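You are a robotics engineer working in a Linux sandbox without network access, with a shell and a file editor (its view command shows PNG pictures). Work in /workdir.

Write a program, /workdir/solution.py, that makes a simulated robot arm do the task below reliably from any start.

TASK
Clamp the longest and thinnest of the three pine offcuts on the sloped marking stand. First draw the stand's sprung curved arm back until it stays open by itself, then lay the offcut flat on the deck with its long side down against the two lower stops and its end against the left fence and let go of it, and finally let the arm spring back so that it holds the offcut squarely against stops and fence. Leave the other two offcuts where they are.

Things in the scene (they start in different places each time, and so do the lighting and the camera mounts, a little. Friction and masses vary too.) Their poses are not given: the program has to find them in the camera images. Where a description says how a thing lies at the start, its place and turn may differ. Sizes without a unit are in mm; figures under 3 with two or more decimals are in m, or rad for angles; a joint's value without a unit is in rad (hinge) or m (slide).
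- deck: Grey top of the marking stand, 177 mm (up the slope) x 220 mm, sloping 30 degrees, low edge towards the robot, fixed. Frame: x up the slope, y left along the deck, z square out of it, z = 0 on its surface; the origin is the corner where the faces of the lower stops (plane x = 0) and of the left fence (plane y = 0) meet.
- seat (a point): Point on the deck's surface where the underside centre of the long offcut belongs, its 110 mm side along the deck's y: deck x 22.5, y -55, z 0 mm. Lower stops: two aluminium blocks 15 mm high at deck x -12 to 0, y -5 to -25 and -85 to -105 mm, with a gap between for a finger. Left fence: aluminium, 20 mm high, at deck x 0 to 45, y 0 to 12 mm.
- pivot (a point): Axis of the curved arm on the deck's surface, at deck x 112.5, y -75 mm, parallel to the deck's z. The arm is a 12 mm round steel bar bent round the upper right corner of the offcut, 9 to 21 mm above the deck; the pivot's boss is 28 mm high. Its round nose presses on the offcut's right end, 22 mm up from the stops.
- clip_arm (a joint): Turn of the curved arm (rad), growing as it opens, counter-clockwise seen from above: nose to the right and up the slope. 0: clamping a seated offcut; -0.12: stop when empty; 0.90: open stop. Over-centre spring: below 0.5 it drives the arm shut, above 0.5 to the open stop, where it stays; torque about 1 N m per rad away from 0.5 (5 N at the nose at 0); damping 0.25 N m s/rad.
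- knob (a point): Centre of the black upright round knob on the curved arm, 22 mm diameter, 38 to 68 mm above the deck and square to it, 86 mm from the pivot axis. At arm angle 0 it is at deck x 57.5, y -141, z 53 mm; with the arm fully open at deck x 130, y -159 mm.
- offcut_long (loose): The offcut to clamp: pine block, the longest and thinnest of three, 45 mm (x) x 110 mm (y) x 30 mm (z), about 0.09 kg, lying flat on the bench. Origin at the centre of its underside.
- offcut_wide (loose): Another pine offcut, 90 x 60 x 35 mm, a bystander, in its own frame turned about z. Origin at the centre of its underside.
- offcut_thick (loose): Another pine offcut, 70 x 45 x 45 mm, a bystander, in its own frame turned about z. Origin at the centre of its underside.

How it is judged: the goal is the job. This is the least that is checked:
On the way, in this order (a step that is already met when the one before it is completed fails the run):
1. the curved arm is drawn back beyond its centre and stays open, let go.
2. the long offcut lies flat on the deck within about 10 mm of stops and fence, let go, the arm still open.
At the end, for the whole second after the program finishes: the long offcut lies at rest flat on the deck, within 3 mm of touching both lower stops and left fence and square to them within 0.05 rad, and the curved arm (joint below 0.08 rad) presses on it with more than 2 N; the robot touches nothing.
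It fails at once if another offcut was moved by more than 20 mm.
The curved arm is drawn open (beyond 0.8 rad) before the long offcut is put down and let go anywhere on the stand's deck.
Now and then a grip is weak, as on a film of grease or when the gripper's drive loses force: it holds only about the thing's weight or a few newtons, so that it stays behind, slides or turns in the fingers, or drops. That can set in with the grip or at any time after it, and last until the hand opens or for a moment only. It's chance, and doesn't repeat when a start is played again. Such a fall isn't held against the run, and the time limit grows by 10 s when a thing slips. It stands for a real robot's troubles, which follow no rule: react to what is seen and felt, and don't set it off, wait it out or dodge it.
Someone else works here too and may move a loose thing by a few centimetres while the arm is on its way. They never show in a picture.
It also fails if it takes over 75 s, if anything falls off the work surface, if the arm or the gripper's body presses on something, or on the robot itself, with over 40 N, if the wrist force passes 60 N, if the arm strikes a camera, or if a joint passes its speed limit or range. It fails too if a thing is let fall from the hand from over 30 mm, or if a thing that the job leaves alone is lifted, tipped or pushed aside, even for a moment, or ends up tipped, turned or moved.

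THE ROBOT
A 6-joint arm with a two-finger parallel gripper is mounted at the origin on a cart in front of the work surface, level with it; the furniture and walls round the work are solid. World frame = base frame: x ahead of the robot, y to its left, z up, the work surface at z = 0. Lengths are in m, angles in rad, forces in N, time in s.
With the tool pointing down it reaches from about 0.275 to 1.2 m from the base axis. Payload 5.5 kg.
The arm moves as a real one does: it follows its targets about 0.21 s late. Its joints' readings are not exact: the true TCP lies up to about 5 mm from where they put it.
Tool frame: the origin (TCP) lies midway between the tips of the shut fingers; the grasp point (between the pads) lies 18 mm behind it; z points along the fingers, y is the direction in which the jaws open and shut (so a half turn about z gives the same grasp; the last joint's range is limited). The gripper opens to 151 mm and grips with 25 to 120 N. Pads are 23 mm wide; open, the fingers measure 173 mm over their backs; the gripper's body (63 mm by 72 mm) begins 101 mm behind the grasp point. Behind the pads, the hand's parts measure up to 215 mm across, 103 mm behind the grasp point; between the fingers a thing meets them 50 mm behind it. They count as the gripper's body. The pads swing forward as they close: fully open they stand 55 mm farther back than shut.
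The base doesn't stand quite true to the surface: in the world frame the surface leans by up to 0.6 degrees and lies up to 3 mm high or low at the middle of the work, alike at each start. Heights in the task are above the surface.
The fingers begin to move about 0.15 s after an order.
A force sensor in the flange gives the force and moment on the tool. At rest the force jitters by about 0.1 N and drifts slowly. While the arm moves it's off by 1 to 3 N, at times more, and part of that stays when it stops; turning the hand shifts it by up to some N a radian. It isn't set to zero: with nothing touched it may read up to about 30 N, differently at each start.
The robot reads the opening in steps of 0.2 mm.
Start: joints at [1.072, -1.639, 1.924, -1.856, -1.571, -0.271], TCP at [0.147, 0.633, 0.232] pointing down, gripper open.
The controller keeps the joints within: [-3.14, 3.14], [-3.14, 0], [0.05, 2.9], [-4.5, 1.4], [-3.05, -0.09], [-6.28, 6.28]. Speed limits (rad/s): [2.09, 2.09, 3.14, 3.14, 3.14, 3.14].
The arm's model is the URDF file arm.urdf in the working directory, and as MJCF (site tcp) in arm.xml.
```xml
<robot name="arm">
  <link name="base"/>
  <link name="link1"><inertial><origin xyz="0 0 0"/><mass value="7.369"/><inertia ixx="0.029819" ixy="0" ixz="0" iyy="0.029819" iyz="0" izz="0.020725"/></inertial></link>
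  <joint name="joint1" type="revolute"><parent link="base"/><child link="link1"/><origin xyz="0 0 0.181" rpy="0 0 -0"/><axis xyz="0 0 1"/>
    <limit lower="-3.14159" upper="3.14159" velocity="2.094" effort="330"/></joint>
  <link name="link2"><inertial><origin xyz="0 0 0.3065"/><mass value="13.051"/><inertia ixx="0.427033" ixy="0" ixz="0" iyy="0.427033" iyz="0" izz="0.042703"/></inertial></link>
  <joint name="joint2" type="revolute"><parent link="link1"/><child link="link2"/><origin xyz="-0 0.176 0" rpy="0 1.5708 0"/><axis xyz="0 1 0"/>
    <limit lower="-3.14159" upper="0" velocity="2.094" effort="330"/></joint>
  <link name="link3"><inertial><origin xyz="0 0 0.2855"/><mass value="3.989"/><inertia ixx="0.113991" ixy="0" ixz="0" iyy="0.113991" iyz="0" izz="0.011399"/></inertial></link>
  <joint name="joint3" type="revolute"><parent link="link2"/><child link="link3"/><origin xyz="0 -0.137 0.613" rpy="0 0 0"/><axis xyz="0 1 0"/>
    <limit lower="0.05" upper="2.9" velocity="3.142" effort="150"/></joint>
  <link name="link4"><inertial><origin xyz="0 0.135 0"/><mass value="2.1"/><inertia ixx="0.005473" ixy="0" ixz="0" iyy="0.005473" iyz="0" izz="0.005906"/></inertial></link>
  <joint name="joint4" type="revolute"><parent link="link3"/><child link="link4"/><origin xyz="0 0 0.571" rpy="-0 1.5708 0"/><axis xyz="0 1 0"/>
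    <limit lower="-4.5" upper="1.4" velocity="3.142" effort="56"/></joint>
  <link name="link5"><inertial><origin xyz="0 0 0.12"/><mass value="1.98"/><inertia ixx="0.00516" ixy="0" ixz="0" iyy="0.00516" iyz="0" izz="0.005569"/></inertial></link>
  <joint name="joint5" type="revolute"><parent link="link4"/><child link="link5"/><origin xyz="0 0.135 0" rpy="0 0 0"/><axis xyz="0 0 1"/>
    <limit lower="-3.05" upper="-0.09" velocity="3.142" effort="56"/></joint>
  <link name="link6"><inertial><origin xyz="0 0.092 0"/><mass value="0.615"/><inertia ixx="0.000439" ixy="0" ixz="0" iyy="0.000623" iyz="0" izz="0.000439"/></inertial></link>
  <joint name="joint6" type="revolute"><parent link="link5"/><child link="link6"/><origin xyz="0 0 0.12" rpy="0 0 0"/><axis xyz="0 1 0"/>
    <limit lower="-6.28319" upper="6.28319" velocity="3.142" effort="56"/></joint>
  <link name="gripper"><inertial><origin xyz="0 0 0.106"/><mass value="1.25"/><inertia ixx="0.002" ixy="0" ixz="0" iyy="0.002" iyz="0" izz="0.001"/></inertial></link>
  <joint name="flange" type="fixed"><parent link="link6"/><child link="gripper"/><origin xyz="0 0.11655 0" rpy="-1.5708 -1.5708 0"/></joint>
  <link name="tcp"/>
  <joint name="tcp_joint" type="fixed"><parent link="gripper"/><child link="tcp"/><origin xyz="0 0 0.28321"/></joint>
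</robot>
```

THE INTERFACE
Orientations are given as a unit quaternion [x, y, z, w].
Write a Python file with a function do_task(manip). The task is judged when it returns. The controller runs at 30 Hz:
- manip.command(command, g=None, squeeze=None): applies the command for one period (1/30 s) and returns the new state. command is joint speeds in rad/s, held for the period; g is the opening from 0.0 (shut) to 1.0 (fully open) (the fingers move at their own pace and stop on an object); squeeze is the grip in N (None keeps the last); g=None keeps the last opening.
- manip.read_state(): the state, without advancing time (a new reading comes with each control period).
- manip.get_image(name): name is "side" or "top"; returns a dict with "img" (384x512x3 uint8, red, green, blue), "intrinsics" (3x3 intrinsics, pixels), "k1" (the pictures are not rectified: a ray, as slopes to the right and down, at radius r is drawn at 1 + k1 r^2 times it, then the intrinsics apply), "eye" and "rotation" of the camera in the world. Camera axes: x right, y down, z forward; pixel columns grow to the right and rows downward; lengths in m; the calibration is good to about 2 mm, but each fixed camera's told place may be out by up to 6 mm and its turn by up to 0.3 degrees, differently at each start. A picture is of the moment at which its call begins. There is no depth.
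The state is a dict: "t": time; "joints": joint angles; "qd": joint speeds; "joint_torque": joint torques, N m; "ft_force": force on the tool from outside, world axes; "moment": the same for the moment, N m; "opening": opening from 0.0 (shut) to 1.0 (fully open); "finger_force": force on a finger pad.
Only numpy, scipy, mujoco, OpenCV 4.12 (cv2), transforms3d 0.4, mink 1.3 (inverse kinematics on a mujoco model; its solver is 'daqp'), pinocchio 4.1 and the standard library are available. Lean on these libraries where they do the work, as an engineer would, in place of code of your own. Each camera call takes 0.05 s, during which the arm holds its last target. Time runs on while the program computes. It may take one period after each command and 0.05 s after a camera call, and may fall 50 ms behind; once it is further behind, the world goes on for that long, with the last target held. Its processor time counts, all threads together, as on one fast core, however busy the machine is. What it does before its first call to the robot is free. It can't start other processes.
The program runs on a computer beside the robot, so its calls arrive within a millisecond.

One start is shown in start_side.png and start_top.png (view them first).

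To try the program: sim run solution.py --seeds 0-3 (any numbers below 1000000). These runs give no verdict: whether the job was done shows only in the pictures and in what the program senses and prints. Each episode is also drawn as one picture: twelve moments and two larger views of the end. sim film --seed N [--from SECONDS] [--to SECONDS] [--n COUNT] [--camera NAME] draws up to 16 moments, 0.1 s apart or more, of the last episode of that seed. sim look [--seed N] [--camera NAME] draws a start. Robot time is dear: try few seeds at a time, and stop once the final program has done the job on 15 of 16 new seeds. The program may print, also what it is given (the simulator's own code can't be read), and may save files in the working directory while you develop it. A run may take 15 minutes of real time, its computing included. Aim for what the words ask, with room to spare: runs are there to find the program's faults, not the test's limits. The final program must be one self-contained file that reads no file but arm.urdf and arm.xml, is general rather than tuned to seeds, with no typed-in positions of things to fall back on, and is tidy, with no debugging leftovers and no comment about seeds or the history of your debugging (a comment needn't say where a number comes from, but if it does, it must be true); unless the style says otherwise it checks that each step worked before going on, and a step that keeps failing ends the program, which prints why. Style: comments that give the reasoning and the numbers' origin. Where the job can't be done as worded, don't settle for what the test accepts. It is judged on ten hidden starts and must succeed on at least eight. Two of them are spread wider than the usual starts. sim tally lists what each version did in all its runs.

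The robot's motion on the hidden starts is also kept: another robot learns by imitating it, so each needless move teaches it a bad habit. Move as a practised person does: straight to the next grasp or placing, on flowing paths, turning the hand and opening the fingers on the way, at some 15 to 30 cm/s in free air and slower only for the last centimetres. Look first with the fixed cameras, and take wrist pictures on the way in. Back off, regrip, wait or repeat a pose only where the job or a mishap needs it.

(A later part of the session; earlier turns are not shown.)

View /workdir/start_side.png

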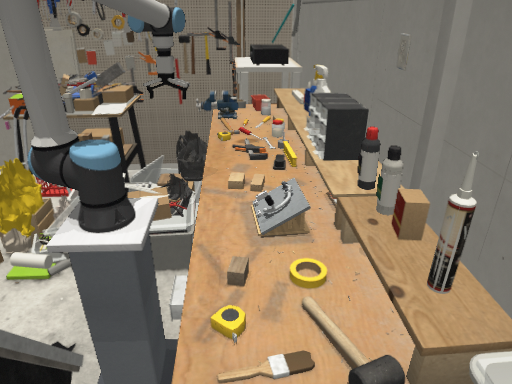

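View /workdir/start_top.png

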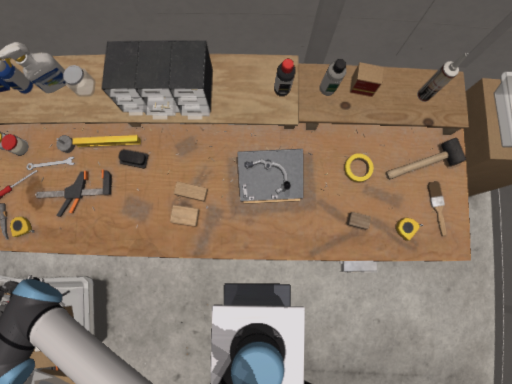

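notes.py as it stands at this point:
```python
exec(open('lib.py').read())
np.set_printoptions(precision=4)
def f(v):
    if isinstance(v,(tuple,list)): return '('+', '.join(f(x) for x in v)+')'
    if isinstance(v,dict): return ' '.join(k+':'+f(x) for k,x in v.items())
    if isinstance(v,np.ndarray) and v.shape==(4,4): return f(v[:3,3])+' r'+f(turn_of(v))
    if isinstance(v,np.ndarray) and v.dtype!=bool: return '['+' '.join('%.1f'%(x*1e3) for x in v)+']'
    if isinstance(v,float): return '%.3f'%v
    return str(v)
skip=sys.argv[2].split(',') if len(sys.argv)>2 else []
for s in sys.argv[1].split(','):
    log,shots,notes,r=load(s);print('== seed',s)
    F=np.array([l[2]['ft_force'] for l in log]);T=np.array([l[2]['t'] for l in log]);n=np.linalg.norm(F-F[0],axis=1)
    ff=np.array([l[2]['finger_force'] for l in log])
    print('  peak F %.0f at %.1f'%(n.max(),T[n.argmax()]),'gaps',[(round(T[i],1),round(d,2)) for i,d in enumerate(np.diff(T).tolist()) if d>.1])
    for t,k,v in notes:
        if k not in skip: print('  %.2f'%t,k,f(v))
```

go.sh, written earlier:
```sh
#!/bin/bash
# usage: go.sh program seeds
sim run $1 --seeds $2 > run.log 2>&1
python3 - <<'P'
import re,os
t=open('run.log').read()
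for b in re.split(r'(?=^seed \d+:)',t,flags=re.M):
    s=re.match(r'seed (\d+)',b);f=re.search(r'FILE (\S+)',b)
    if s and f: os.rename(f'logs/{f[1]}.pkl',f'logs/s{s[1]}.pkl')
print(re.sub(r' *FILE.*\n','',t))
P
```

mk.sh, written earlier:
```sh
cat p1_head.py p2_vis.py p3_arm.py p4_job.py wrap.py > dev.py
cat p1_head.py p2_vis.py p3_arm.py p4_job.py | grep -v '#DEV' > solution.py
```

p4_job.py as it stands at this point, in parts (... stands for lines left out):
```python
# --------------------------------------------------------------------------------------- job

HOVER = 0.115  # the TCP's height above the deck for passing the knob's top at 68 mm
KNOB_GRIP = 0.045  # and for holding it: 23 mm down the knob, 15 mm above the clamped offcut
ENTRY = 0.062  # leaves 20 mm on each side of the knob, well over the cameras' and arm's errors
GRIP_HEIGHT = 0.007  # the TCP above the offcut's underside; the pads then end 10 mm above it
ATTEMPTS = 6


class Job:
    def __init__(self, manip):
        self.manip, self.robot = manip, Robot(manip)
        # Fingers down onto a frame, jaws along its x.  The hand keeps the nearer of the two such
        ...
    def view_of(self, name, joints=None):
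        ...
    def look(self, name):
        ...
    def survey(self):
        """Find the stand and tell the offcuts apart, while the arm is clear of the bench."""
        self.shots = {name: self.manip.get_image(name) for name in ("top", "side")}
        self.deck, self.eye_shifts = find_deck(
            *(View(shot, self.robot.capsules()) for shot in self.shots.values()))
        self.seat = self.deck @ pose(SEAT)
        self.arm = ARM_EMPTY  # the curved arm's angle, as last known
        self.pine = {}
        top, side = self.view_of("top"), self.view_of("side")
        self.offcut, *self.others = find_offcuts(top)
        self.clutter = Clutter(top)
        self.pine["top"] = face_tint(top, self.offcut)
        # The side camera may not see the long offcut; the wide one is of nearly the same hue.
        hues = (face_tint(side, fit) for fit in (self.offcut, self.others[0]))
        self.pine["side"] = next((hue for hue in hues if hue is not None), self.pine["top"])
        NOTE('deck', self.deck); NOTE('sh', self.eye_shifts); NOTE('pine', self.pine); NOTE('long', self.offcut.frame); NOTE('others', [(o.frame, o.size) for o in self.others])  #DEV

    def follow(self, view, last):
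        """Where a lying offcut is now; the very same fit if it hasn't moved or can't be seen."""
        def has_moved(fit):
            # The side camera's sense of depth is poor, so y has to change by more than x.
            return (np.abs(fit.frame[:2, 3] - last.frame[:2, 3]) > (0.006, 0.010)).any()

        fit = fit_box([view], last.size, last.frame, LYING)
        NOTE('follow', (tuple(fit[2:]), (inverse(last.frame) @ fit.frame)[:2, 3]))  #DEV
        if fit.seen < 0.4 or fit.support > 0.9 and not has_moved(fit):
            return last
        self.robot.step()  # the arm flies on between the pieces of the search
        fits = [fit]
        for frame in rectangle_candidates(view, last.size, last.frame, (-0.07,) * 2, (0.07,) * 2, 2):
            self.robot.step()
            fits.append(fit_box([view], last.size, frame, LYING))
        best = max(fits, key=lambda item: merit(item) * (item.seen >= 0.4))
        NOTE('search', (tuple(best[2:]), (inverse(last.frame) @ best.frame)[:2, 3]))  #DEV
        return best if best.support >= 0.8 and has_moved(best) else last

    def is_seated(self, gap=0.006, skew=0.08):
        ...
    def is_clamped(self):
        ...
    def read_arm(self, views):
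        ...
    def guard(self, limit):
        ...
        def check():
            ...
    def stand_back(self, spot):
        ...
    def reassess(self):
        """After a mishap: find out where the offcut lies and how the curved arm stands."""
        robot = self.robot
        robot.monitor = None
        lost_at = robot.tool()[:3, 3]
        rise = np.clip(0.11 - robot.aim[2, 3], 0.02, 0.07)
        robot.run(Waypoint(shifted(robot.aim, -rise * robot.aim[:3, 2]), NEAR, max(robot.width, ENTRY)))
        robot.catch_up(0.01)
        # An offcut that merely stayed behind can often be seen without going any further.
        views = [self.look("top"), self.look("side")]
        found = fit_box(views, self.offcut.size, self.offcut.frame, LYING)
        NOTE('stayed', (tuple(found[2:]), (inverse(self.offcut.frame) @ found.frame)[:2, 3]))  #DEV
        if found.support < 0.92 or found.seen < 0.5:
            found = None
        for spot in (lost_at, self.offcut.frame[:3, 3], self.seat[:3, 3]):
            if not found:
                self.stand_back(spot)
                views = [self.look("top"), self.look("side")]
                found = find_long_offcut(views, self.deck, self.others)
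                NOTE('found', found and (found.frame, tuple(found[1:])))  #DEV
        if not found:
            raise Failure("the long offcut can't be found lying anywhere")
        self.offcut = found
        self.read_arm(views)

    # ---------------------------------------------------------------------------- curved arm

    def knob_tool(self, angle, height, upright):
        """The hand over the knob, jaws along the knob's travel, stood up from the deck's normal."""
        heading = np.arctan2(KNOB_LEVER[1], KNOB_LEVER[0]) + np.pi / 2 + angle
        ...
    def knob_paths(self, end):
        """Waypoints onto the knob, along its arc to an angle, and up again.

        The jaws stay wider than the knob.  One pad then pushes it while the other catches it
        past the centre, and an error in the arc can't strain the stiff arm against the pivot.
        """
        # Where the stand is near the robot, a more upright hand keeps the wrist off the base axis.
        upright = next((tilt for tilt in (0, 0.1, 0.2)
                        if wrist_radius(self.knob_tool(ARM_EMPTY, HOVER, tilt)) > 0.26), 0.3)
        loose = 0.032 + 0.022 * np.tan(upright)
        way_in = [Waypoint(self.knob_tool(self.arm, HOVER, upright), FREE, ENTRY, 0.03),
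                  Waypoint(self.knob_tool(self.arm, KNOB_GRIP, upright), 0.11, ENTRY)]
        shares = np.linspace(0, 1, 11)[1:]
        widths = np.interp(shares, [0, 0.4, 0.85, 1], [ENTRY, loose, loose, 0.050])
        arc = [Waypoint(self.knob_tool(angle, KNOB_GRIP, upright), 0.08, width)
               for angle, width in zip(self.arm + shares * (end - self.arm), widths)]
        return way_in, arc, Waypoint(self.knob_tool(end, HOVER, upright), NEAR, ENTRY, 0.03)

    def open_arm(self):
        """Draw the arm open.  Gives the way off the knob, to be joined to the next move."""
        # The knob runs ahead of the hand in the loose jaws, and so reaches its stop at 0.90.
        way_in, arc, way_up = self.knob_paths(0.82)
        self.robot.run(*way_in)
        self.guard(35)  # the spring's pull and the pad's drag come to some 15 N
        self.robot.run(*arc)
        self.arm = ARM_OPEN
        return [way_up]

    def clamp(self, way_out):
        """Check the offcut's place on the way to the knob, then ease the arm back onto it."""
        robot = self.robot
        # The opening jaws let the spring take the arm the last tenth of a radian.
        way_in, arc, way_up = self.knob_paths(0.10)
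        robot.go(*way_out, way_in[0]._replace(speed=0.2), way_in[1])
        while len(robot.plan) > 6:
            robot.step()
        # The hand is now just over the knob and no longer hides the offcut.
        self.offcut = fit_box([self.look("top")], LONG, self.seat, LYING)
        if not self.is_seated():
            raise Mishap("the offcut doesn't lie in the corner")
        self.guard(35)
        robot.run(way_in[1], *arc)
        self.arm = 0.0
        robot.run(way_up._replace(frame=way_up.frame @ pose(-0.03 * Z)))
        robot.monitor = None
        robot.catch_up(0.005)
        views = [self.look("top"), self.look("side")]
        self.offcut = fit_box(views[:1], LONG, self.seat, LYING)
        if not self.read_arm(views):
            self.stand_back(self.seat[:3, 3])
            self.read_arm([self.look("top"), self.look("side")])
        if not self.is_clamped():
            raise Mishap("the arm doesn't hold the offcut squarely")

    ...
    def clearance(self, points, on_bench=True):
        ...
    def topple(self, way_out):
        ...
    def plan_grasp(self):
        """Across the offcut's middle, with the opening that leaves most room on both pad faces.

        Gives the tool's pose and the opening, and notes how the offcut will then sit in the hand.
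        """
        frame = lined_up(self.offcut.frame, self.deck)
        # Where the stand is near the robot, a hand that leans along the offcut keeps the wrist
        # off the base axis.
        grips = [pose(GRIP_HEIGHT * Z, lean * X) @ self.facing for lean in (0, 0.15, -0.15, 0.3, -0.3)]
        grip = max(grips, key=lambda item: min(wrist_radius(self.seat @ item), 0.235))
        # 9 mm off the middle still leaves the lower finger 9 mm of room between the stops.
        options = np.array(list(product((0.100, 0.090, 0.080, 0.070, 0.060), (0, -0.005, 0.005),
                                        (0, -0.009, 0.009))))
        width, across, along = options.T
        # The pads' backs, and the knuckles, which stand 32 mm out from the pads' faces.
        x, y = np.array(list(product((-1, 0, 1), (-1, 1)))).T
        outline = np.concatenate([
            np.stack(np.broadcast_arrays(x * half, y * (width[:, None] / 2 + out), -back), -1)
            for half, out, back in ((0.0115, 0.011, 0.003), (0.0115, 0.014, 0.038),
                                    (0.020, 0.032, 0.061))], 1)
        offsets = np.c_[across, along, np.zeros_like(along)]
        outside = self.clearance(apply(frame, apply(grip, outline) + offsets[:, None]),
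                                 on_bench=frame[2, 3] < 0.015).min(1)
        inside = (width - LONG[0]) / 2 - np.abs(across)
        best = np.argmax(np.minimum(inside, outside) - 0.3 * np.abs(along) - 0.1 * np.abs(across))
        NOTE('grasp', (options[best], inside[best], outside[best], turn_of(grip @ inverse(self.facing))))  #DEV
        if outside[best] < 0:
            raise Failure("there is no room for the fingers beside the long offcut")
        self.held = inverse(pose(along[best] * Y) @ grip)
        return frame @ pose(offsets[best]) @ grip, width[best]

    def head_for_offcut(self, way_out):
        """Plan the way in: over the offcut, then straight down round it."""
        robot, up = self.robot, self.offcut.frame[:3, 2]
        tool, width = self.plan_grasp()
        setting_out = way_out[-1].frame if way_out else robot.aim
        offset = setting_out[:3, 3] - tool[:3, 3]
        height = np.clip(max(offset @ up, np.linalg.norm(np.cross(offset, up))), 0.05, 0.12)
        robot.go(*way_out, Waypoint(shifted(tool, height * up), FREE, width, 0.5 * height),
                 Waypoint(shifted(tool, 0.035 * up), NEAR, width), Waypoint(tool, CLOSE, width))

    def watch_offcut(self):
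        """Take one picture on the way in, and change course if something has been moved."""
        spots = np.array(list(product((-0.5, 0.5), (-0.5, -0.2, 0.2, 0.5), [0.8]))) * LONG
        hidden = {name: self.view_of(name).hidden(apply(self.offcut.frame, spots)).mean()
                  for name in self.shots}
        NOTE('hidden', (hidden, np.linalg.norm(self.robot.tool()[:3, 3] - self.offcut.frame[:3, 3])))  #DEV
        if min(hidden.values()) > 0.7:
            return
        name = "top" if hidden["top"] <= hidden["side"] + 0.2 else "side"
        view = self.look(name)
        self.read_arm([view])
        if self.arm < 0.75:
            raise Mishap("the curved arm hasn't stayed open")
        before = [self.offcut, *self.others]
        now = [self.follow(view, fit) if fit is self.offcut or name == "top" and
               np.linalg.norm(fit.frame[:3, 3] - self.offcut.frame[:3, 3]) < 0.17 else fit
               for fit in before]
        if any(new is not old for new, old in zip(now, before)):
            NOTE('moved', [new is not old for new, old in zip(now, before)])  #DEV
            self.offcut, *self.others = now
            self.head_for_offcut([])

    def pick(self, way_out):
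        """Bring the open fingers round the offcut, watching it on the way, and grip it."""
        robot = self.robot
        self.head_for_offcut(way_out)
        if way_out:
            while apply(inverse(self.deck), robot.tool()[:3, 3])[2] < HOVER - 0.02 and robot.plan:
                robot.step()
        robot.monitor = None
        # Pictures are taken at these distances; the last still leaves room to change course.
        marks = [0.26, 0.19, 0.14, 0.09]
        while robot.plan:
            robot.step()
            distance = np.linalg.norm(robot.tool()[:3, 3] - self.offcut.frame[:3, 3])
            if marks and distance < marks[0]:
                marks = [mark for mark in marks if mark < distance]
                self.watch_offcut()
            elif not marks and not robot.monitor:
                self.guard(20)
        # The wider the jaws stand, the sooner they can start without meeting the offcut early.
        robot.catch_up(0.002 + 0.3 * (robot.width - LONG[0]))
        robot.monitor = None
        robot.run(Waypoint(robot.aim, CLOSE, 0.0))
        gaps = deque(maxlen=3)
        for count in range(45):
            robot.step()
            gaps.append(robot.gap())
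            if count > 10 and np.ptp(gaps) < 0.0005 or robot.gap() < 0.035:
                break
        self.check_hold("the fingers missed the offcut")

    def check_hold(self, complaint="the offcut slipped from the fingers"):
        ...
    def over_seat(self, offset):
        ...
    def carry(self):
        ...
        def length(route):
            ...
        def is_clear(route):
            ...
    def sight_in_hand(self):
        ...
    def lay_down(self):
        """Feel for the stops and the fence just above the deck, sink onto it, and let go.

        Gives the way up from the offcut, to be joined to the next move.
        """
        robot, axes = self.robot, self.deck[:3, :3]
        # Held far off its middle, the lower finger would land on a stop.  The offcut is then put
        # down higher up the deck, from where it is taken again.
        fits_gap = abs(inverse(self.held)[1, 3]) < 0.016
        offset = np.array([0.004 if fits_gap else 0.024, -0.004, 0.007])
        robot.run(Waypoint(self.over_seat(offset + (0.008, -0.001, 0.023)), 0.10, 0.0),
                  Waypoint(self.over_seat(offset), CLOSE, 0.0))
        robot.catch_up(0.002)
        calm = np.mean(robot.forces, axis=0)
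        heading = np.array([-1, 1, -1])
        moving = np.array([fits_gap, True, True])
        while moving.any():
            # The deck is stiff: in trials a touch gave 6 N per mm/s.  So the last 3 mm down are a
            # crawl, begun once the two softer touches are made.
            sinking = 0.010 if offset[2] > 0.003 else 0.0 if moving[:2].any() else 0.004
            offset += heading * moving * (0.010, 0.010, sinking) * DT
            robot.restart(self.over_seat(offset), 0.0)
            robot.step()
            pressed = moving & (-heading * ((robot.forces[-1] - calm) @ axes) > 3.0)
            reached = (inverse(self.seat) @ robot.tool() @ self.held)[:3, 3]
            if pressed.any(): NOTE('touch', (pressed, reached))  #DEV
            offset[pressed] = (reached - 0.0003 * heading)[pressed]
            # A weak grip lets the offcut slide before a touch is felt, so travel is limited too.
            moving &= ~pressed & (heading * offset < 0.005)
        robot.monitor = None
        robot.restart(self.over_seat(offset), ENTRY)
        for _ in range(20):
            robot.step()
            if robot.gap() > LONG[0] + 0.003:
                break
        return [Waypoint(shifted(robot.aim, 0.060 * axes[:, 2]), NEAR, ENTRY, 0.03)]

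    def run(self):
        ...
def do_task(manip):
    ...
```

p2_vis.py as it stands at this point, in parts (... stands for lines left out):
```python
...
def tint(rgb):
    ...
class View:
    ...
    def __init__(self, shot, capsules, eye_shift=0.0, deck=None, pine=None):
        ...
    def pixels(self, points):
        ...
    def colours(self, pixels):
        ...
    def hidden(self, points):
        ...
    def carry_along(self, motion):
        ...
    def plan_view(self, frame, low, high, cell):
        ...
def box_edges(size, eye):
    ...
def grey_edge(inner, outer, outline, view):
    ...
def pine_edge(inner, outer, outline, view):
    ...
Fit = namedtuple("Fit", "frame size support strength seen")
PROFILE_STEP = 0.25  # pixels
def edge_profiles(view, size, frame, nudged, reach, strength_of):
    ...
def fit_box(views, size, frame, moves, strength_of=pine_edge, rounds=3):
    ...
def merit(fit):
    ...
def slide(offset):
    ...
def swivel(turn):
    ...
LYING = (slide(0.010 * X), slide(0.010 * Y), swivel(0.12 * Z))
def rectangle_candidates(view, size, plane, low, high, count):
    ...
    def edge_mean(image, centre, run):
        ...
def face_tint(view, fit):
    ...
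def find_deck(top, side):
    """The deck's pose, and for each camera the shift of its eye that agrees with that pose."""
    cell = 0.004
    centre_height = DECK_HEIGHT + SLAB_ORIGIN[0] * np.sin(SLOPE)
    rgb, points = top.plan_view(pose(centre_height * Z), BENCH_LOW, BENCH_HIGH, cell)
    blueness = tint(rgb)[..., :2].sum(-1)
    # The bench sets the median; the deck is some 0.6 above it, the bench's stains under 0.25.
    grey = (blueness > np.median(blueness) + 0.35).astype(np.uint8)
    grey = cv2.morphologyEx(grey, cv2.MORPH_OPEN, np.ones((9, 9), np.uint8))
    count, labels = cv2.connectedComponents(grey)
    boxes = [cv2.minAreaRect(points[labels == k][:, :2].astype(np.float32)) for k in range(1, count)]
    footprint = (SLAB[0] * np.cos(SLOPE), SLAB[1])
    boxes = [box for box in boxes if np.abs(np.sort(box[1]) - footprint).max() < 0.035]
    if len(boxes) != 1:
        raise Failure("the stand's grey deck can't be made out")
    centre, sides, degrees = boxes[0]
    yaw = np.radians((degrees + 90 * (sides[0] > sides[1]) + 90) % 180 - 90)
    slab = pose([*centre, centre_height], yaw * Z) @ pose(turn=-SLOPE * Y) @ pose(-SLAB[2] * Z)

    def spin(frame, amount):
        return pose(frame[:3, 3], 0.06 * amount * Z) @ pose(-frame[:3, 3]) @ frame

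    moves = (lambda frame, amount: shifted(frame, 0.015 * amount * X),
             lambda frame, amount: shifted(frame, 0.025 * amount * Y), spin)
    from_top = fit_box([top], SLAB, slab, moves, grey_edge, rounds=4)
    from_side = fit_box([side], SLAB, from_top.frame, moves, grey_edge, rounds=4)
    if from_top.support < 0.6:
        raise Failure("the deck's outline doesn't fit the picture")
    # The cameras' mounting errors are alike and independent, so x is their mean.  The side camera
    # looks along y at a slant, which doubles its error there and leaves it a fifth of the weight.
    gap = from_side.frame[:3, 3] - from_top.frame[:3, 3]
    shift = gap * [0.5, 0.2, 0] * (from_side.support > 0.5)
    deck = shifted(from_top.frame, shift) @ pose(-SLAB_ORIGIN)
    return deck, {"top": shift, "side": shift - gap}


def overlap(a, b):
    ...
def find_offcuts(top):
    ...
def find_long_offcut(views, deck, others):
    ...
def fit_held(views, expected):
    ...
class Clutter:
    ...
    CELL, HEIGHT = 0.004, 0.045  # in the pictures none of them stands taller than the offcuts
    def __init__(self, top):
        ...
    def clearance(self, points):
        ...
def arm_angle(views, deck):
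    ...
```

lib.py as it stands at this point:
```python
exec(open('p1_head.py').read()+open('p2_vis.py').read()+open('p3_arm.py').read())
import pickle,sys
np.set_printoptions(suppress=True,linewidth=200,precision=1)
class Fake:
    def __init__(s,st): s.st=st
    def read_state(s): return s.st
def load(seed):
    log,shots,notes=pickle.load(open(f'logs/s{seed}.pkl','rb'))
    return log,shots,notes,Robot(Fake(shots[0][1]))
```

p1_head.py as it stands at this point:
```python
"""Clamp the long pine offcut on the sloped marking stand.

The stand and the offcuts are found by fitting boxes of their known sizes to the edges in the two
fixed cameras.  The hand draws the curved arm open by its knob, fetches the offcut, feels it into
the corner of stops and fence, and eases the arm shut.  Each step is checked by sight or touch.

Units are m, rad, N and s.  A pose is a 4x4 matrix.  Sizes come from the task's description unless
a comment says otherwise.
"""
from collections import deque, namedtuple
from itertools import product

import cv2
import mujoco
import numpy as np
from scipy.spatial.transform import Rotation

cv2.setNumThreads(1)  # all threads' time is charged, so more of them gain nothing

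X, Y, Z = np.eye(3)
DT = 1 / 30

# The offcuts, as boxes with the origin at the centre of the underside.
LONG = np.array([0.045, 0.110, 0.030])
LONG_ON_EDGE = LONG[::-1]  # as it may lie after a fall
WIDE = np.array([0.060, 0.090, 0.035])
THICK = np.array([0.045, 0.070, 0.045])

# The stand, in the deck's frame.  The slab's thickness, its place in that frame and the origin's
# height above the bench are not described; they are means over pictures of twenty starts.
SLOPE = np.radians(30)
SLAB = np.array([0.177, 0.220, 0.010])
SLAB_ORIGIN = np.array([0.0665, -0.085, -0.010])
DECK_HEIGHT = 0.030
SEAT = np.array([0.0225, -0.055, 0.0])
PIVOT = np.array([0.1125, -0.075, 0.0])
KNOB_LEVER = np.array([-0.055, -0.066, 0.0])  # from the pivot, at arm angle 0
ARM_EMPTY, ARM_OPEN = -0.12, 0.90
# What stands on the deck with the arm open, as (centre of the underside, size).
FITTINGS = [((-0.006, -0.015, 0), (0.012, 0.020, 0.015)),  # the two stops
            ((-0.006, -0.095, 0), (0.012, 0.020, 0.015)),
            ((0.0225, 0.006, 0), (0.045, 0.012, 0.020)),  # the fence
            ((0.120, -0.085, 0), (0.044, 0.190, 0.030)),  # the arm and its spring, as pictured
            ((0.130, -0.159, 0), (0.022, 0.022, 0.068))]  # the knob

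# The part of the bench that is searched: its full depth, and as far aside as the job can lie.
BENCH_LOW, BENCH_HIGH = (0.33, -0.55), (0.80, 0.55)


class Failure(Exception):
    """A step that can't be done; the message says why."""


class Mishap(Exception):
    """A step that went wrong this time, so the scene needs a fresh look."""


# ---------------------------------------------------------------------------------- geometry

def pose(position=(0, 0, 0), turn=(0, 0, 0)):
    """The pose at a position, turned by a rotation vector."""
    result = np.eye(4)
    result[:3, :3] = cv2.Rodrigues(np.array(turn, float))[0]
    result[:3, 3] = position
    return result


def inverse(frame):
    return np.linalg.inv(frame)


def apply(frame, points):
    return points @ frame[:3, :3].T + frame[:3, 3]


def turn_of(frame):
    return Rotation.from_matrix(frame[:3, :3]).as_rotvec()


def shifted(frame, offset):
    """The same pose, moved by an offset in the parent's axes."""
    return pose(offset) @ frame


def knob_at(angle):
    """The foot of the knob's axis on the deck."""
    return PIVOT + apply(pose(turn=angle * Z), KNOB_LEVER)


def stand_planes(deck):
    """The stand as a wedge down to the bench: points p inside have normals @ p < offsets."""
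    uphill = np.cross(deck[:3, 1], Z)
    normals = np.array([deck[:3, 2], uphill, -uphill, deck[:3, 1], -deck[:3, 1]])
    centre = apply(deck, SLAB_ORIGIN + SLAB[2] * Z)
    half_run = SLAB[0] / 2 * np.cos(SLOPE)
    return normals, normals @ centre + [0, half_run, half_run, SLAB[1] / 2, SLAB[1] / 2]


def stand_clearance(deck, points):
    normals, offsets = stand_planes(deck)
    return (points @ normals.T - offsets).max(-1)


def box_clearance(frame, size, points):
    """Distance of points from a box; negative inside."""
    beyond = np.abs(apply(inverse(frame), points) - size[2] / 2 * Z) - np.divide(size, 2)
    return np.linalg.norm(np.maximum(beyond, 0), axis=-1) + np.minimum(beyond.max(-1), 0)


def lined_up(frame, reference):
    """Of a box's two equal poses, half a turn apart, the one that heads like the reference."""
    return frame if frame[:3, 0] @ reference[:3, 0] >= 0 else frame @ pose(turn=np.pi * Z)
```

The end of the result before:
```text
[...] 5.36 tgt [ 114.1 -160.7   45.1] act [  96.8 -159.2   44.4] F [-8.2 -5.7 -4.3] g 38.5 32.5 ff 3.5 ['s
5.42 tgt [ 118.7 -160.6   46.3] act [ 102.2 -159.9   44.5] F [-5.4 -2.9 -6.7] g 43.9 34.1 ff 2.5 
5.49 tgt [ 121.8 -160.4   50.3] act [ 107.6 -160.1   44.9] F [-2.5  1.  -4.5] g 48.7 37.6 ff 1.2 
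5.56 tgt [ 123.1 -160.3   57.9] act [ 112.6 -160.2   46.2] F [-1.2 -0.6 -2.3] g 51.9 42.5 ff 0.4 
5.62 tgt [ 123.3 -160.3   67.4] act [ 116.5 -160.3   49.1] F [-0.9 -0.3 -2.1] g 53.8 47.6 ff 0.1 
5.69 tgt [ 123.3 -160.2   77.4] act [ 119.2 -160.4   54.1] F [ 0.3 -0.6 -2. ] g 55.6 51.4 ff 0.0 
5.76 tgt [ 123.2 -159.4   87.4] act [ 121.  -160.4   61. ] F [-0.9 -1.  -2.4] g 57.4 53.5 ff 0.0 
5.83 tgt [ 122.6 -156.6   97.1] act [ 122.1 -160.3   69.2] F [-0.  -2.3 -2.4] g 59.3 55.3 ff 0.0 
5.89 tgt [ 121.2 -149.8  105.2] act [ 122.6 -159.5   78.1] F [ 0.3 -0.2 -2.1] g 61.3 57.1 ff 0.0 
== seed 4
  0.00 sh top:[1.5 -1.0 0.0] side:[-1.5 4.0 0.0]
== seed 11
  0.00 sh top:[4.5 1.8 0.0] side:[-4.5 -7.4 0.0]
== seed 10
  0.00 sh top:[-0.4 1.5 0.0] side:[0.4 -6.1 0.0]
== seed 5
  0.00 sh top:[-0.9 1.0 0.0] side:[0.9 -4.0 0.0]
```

```bash
cd /workdir; python3 - <<'E'
def rep(s,a,b):
    assert s.count(a)==1,a
    return s.replace(a,b)
s=open('p4_job.py').read()
s=rep(s,'''GRIP_HEIGHT = 0.007  # the TCP above the offcut's underside; the pads then end 10 mm above it
''','''# The TCP above the offcut's underside.  The pads then cover its upper 16 mm and end about level
# with the stops' tops, so a grip off the middle can't drive the lower finger onto a stop.
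GRIP_HEIGHT = 0.011
''')
s=rep(s,'''        loose = 0.032 + 0.022''','''        loose = 0.030 + 0.022''')
s=rep(s,'''        widths = np.interp(shares, [0, 0.4, 0.85, 1], [ENTRY, loose, loose, 0.050])
''','''        widths = np.interp(shares, [0, 0.4], [ENTRY, loose])
''')
s=rep(s,'''        return way_in, arc, Waypoint(self.knob_tool(end, HOVER, upright), NEAR, ENTRY, 0.03)
''','''        # The fingers answer sooner than the arm, so they are opened only well into the way up.
        way_up = [Waypoint(self.knob_tool(end, KNOB_GRIP + 0.02, upright), 0.10, loose),
                  Waypoint(self.knob_tool(end, HOVER, upright), NEAR, ENTRY, 0.03)]
        return way_in, arc, way_up
''')
s=rep(s,'''        # The knob runs ahead of the hand in the loose jaws, and so reaches its stop at 0.90.
        way_in, arc, way_up = self.knob_paths(0.82)
''','''        # The play in the jaws leaves the last 0.05 rad to the spring, which spares the stop.
        way_in, arc, way_up = self.knob_paths(ARM_OPEN)
''')
s=rep(s,"        return [way_up]\n","        return way_up\n")
s=rep(s,'''        # The opening jaws let the spring take the arm the last tenth of a radian.
''','''        # Past the centre the spring drives the arm; the hand only holds it back until it is near.
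''')
s=rep(s,"robot.run(way_up._replace(frame=way_up.frame @ pose(-0.03 * Z)))","robot.run(way_up[0], way_up[1]._replace(frame=way_up[1].frame @ pose(-0.03 * Z)))")
s=rep(s,'''        self.offcut = found
        self.read_arm(views)
''','''        self.offcut = found
        self.read_arm(views)
        # Between its ends the arm is either blocked or still creeping, which takes up to a second.
        if 0.08 < self.arm < 0.85:
            for _ in range(30):
                robot.step()
            self.read_arm([self.look("top"), self.look("side")])
''')
s=rep(s,'''        self.read_arm([view])
        if self.arm < 0.75:
''','''        self.read_arm([view])
        if self.arm < 0.75:
''')
s=rep(s,'''        before = [self.offcut, *self.others]
        now = [self.follow(view, fit) if fit is self.offcut or name == "top" and
               np.linalg.norm(fit.frame[:3, 3] - self.offcut.frame[:3, 3]) < 0.17 else fit
               for fit in before]
''','''        before = [self.offcut, *self.others]
        now = [self.follow(view, self.offcut)]
        view.pine = None  # the neighbours are of other hues
        for other in self.others:
            near = np.linalg.norm(other.frame[:3, 3] - now[0].frame[:3, 3]) < 0.17
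            now.append(self.follow(view, other) if near and name == "top" else other)
''')
s=rep(s,'''        spots = np.array(list(product((-0.5, 0.5), (-0.5, -0.2, 0.2, 0.5), [0.8]))) * LONG
        hidden = {name: self.view_of(name).hidden(apply(self.offcut.frame, spots)).mean()
                  for name in self.shots}
''','''        hidden = {name: self.share_hidden(self.view_of(name)) for name in self.shots}
''')
s=rep(s,'''    def follow(self''','''    def share_hidden(self, view):
        spots = np.array(list(product((-0.5, 0.5), (-0.5, -0.2, 0.2, 0.5), [0.8]))) * LONG
        return view.hidden(apply(self.offcut.frame, spots)).mean()

    def follow(self''')
s=rep(s,'''        robot.go(*way_out, Waypoint(shifted(tool, height * up), FREE, width, 0.5 * height),
                 Waypoint(shifted(tool, 0.035 * up), NEAR, width), Waypoint(tool, CLOSE, width))
''','''        over = shifted(tool, height * up)
        if way_out and self.behind_stand:
            # Only the top camera can watch it, and an upright wrist would block that view from
            # afar.  So the hand keeps the deck's lean until it is nearly there.
            lean = pose(turn=-SLOPE * self.deck[:3, 1])
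            over = shifted(lean @ shifted(tool, -tool[:3, 3]), over[:3, 3] + 0.05 * lean[:3, 2] * [1, 1, 0])
        robot.go(*way_out, Waypoint(over, FREE, width, 0.4 * height),
                 Waypoint(shifted(tool, 0.035 * up), NEAR, width), Waypoint(tool, CLOSE, width))
''')
s=rep(s,'''        self.clutter = Clutter(top)
''','''        self.clutter = Clutter(top)
        self.behind_stand = self.share_hidden(side) > 0.3
''')
s=rep(s,"marks = [0.26, 0.19, 0.14, 0.09]","marks = [0.26, 0.15, 0.10]")
s=rep(s,'''        # 9 mm off the middle still leaves the lower finger 9 mm of room between the stops.
''','')
s=rep(s,"(0, -0.009, 0.009))))","(0, -0.008, 0.008, -0.016, 0.016))))")
s=rep(s,"- 0.3 * np.abs(along)","- 0.5 * np.abs(along)")
s=rep(s,'''        # Held far off its middle, the lower finger would land on a stop.  The offcut is then put
        # down higher up the deck, from where it is taken again.
        fits_gap = abs(inverse(self.held)[1, 3]) < 0.016
        offset = np.array([0.004 if fits_gap else 0.024, -0.004, 0.007])
''','''        offset = np.array([0.004, -0.004, 0.007])
''')
s=rep(s,"moving = np.array([fits_gap, True, True])","moving = np.ones(3, bool)")
s=rep(s,'''            pressed = moving & (-heading * ((robot.forces[-1] - calm) @ axes) > 3.0)
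''','''            # The reading wanders by 1 N; rubbing on the fence can add 3 N along the normal.
            pressed = moving & (-heading * ((robot.forces[-1] - calm) @ axes) > (3, 3, 7))
''')
open('p4_job.py','w').write(s)
s=open('p2_vis.py').read()
s=rep(s,'''    deck = shifted(from_top.frame, shift)''','''    shift = shift + HAND_EYE
    deck = shifted(from_top.frame, shift)''')
open('p2_vis.py','w').write(s)
s=open('p1_head.py').read()
s=rep(s,'''BENCH_LOW, BENCH_HIGH = (0.33, -0.55), (0.80, 0.55)
''','''BENCH_LOW, BENCH_HIGH = (0.33, -0.55), (0.80, 0.55)
# Over the stand, the joints put the hand this much beyond where the cameras see it (mean of trials).
HAND_EYE = np.array([0.004, 0, 0])
''')
open('p1_head.py','w').write(s)
E
sh mk.sh; ./go.sh dev.py 4,5,8,11-15; python3 notes.py 4,5,8,11,12,13,14,15 pine,sh,others,seated,deck,long,follow | cut -c1-110
```

```text
seed 4: ran (21.37 s, 0.17 s of it while the program computed)
  peaks (forces smoothed over 0.04 s; joint_speed as a share of its limit): {'wrist_N': 24.7, 'joint_speed': 0.38}
  printed:
    At 9.2 s the offcut slipped from the fingers; looking again.
    The long offcut is clamped.
seed 5: ran (18.06 s, 0.29 s of it while the program computed)
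  peaks (forces smoothed over 0.04 s; joint_speed as a share of its limit): {'wrist_N': 27.38, 'joint_speed': 0.45}
  printed:
    The long offcut is clamped.
seed 8: ran (18.27 s, 0.2 s of it while the program computed)
  peaks (forces smoothed over 0.04 s; joint_speed as a share of its limit): {'wrist_N': 22.25, 'joint_speed': 0.5}; upsets: ['offcut_long was moved 16 mm at 6.2 s']
  printed:
    The long offcut is clamped.
seed 11: ran (17.41 s, 0.07 s of it while the program computed)
  peaks (forces smoothed over 0.04 s; joint_speed as a share of its limit): {'wrist_N': 28.29, 'joint_speed': 0.44}
  printed:
    The long offcut is clamped.
seed 12: ran (18.33 s, 0.13 s of it while the program computed)
  peaks (forces smoothed over 0.04 s; joint_speed as a share of its limit): {'wrist_N': 24.02, 'joint_speed': 0.31}
  printed:
    The long offcut is clamped.
seed 13: ran (17.02 s, 0.15 s of it while the program computed)
  peaks (forces smoothed over 0.04 s; joint_speed as a share of its limit): {'wrist_N': 26.42, 'joint_speed': 0.36}; upsets: ['offcut_long was moved 32 mm at 2.1 s']
  printed:
    The long offcut is clamped.
seed 14: ran (17.91 s, 0.06 s of it while the program computed)
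  peaks (forces smoothed over 0.04 s; joint_speed as a share of its limit): {'wrist_N': 16.01, 'joint_speed': 0.56}
  printed:
    The long offcut is clamped.
seed 15: ran (19.21 s, 0.64 s of it while the program computed)
  peaks (forces smoothed over 0.04 s; joint_speed as a share of its limit): {'wrist_N': 39.35, 'joint_speed': 0.47}
  printed:
    The long offcut is clamped.
seed 4 drawn, picture: /workdir/pics/film_42_4.png
seed 5 drawn, picture: /workdir/pics/film_42_5.png
seed 8 drawn, picture: /workdir/pics/film_42_8.png
seed 11 drawn, picture: /workdir/pics/film_42_11.png
seed 12 drawn, picture: /workdir/pics/film_42_12.png
seed 13 drawn, picture: /workdir/pics/film_42_13.png
seed 14 drawn, picture: /workdir/pics/film_42_14.png
seed 15 drawn, picture: /workdir/pics/film_42_15.png
8 run

== seed 4
  peak F 29 at 16.1 gaps [(np.float64(9.8), 0.13)]
  4.88 grasp ([100.0 0.0 0.0], 0.028, 0.031, [0.0 0.0 -0.0])
  6.54 hidden (top:0.625 side:0.000, 0.253)
  6.54 angle 0.920
  7.12 hidden (top:0.875 side:0.000, 0.148)
  7.12 angle 0.920
  7.47 hidden (top:1.000 side:0.000, 0.099)
  7.47 angle 0.910
  8.72 route (2, 0.081)
  9.76 stayed ((1.000, 1.359, 1.000), [-6.0 8.0])
  9.76 angle 0.890
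  9.76 grasp ([100.0 0.0 0.0], 0.028, 0.029, [0.0 0.0 -0.0])
  9.89 hidden (top:1.000 side:0.000, 0.111)
  9.89 angle 0.920
  10.34 hidden (top:1.000 side:0.000, 0.097)
  10.34 angle 0.920
  11.59 route (2, 0.081)
  13.61 inhand ((1.000, 1.362, 0.625), [-3.8 -7.2 2.5], [0.0 0.0 -0.0], [572.8 41.6 88.6] r[-52.0 -442.7 -315.
  15.16 touch ([ True False False], [1.3 -1.0 4.1])
  15.22 touch ([False  True False], [1.2 -0.5 3.7])
  15.99 touch ([False False  True], [1.6 -0.8 0.4])
  19.98 angle 0.000
== seed 5
  peak F 34 at 12.8 gaps []
  5.12 grasp ([100.0 0.0 0.0], 0.028, 0.089, [0.0 0.0 -0.0])
  6.53 hidden (top:0.000 side:0.375, 0.254)
  6.53 angle 0.890
  7.11 hidden (top:0.500 side:0.375, 0.148)
  7.11 angle 0.890
  7.26 search ((0.875, 1.004, 0.500), [-0.0 -1.2])
  7.46 hidden (top:0.500 side:0.375, 0.097)
  7.46 angle 0.890
  7.61 search ((1.000, 1.010, 0.438), [2.5 -0.2])
  8.71 route (3, 0.081)
  10.56 inhand ((1.000, 1.405, 0.688), [-2.4 3.0 1.8], [0.0 -0.0 0.0], [549.9 -1.5 94.6] r[-32.2 -514.5 -137.8
  12.11 touch ([ True False False], [1.0 -1.0 4.0])
  12.21 touch ([False  True False], [0.9 -0.3 3.5])
  12.71 touch ([False False  True], [1.1 -0.5 1.4])
  16.66 angle -0.010
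== seed 8
  peak F 22 at 12.9 gaps []
  4.65 grasp ([80.0 0.0 0.0], 0.018, 0.016, [0.0 0.0 -0.0])
  5.85 hidden (top:0.000 side:0.375, 0.253)
  5.85 angle 0.880
  6.43 hidden (top:0.500 side:0.375, 0.148)
  6.43 angle 0.880
  6.58 search ((1.000, 1.145, 0.667), [4.6 15.7])
  6.58 moved (True, False, False)
  6.58 grasp ([80.0 0.0 0.0], 0.018, 0.014, [0.0 0.0 -0.0])
  6.82 hidden (top:0.625 side:0.375, 0.096)
  6.82 angle 0.890
  8.10 route (3, 0.081)
  9.78 inhand ((1.000, 1.373, 0.688), [-1.4 1.2 -2.9], [0.0 -0.0 0.0], [492.5 96.4 94.4] r[46.6 -511.6 161.0])
  11.47 touch ([False  True False], [-0.8 0.7 3.0])
  11.57 touch ([ True False False], [-1.1 0.7 3.1])
  12.87 touch ([False False  True], [-0.8 0.3 -1.7])
  16.82 angle 0.000
== seed 11
  peak F 36 at 12.1 gaps []
  4.94 grasp ([100.0 0.0 0.0], 0.028, 0.032, [0.0 0.0 -0.0])
  5.78 hidden (top:0.125 side:0.000, 0.246)
  5.78 angle None
  6.39 hidden (top:0.750 side:0.000, 0.147)
  6.39 angle None
  6.71 hidden (top:0.625 side:0.000, 0.099)
  6.71 angle 0.900
  7.96 route (3, 0.081)
  9.84 inhand ((1.000, 1.498, 0.625), [-3.4 0.0 1.8], [0.0 0.0 0.0], [530.6 -112.4 94.4] r[-73.5 -510.5 -280.5
  11.43 touch ([False  True False], [0.6 -0.7 3.7])
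  11.49 touch ([ True False False], [0.6 -0.7 3.5])
  12.06 touch ([False False  True], [0.8 -1.0 1.2])
  16.01 angle 0.010
== seed 12
  peak F 28 at 13.0 gaps []
  4.58 grasp ([90.0 0.0 0.0], 0.022, 0.023, [0.0 0.0 -0.0])
  6.14 hidden (top:0.750 side:0.000, 0.260)
  6.14 angle 0.910
  6.76 hidden (top:1.000 side:0.000, 0.148)
  6.76 angle 0.910
  7.11 hidden (top:1.000 side:0.000, 0.098)
  7.11 angle 0.910
  8.39 route (2, 0.081)
  10.28 inhand ((0.944, 1.438, 0.562), [-3.8 0.0 1.4], [-0.0 -0.0 0.0], [596.0 126.3 88.1] r[-39.8 -434.8 -206
  11.89 touch ([ True False False], [0.6 -0.4 3.5])
  11.96 touch ([False  True False], [0.4 0.1 3.3])
  12.93 touch ([False False  True], [0.8 -0.2 -0.4])
  16.88 angle 0.000
== seed 13
  peak F 33 at 8.0 gaps []
  4.62 grasp ([90.0 0.0 0.0], 0.022, 0.027, [0.0 0.0 -0.0])
  5.95 hidden (top:0.500 side:0.000, 0.256)
  5.95 angle 0.900
  6.10 search ((1.000, 1.322, 1.000), [-2.2 -28.9])
  6.10 moved (True, False, False)
  6.10 grasp ([100.0 0.0 0.0], 0.028, 0.036, [0.0 0.0 -0.0])
  6.50 hidden (top:0.875 side:0.000, 0.147)
  6.50 angle 0.910
  6.85 hidden (top:1.000 side:0.000, 0.096)
  6.85 angle 0.910
  8.10 route (2, 0.081)
  9.58 inhand ((0.900, 1.253, 0.625), [0.4 -2.8 1.0], [-0.0 -0.0 -0.0], [575.3 128.4 86.0] r[-21.6 -398.8 -254
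  11.20 touch ([ True False False], [0.6 -0.4 3.6])
  11.33 touch ([False  True False], [0.6 0.8 3.1])
  11.63 touch ([False False  True], [0.9 0.7 2.2])
  15.62 angle -0.010
== seed 14
  peak F 17 at 4.2 gaps []
  4.56 grasp ([90.0 0.0 0.0], 0.022, 0.022, [0.0 0.0 -0.0])
  7.72 route (2, 0.181)
  10.18 inhand ((1.000, 1.665, 0.625), [-1.8 0.5 -0.6], [-0.0 -0.0 -0.0], [496.4 56.3 102.8] r[57.2 -456.5 180
  11.76 touch ([False  True False], [0.3 -0.5 3.5])
  11.89 touch ([ True False False], [-0.4 -0.5 3.3])
  12.56 touch ([False False  True], [-0.0 -0.8 0.9])
  16.51 angle 0.010
== seed 15
  peak F 49 at 13.9 gaps []
  5.41 grasp ([100.0 0.0 0.0], 0.028, 0.103, [0.0 0.0 -0.0])
  6.94 hidden (top:0.250 side:0.125, 0.253)
  6.94 angle 0.900
  7.53 hidden (top:1.000 side:0.125, 0.148)
  7.53 angle 0.910
  7.88 hidden (top:1.000 side:0.125, 0.098)
  7.88 angle 0.910
  9.12 route (3, 0.081)
  11.07 inhand ((1.000, 1.212, 0.688), [-1.4 4.2 -0.7], [0.0 0.0 0.0], [537.2 -3.0 94.7] r[-69.8 -513.0 -271.8
  12.66 touch ([ True False False], [0.8 -0.7 3.8])
  12.89 touch ([False  True False], [0.9 1.4 2.9])
  13.86 touch ([False False  True], [1.0 1.2 -0.4])
  17.81 angle -0.010
```

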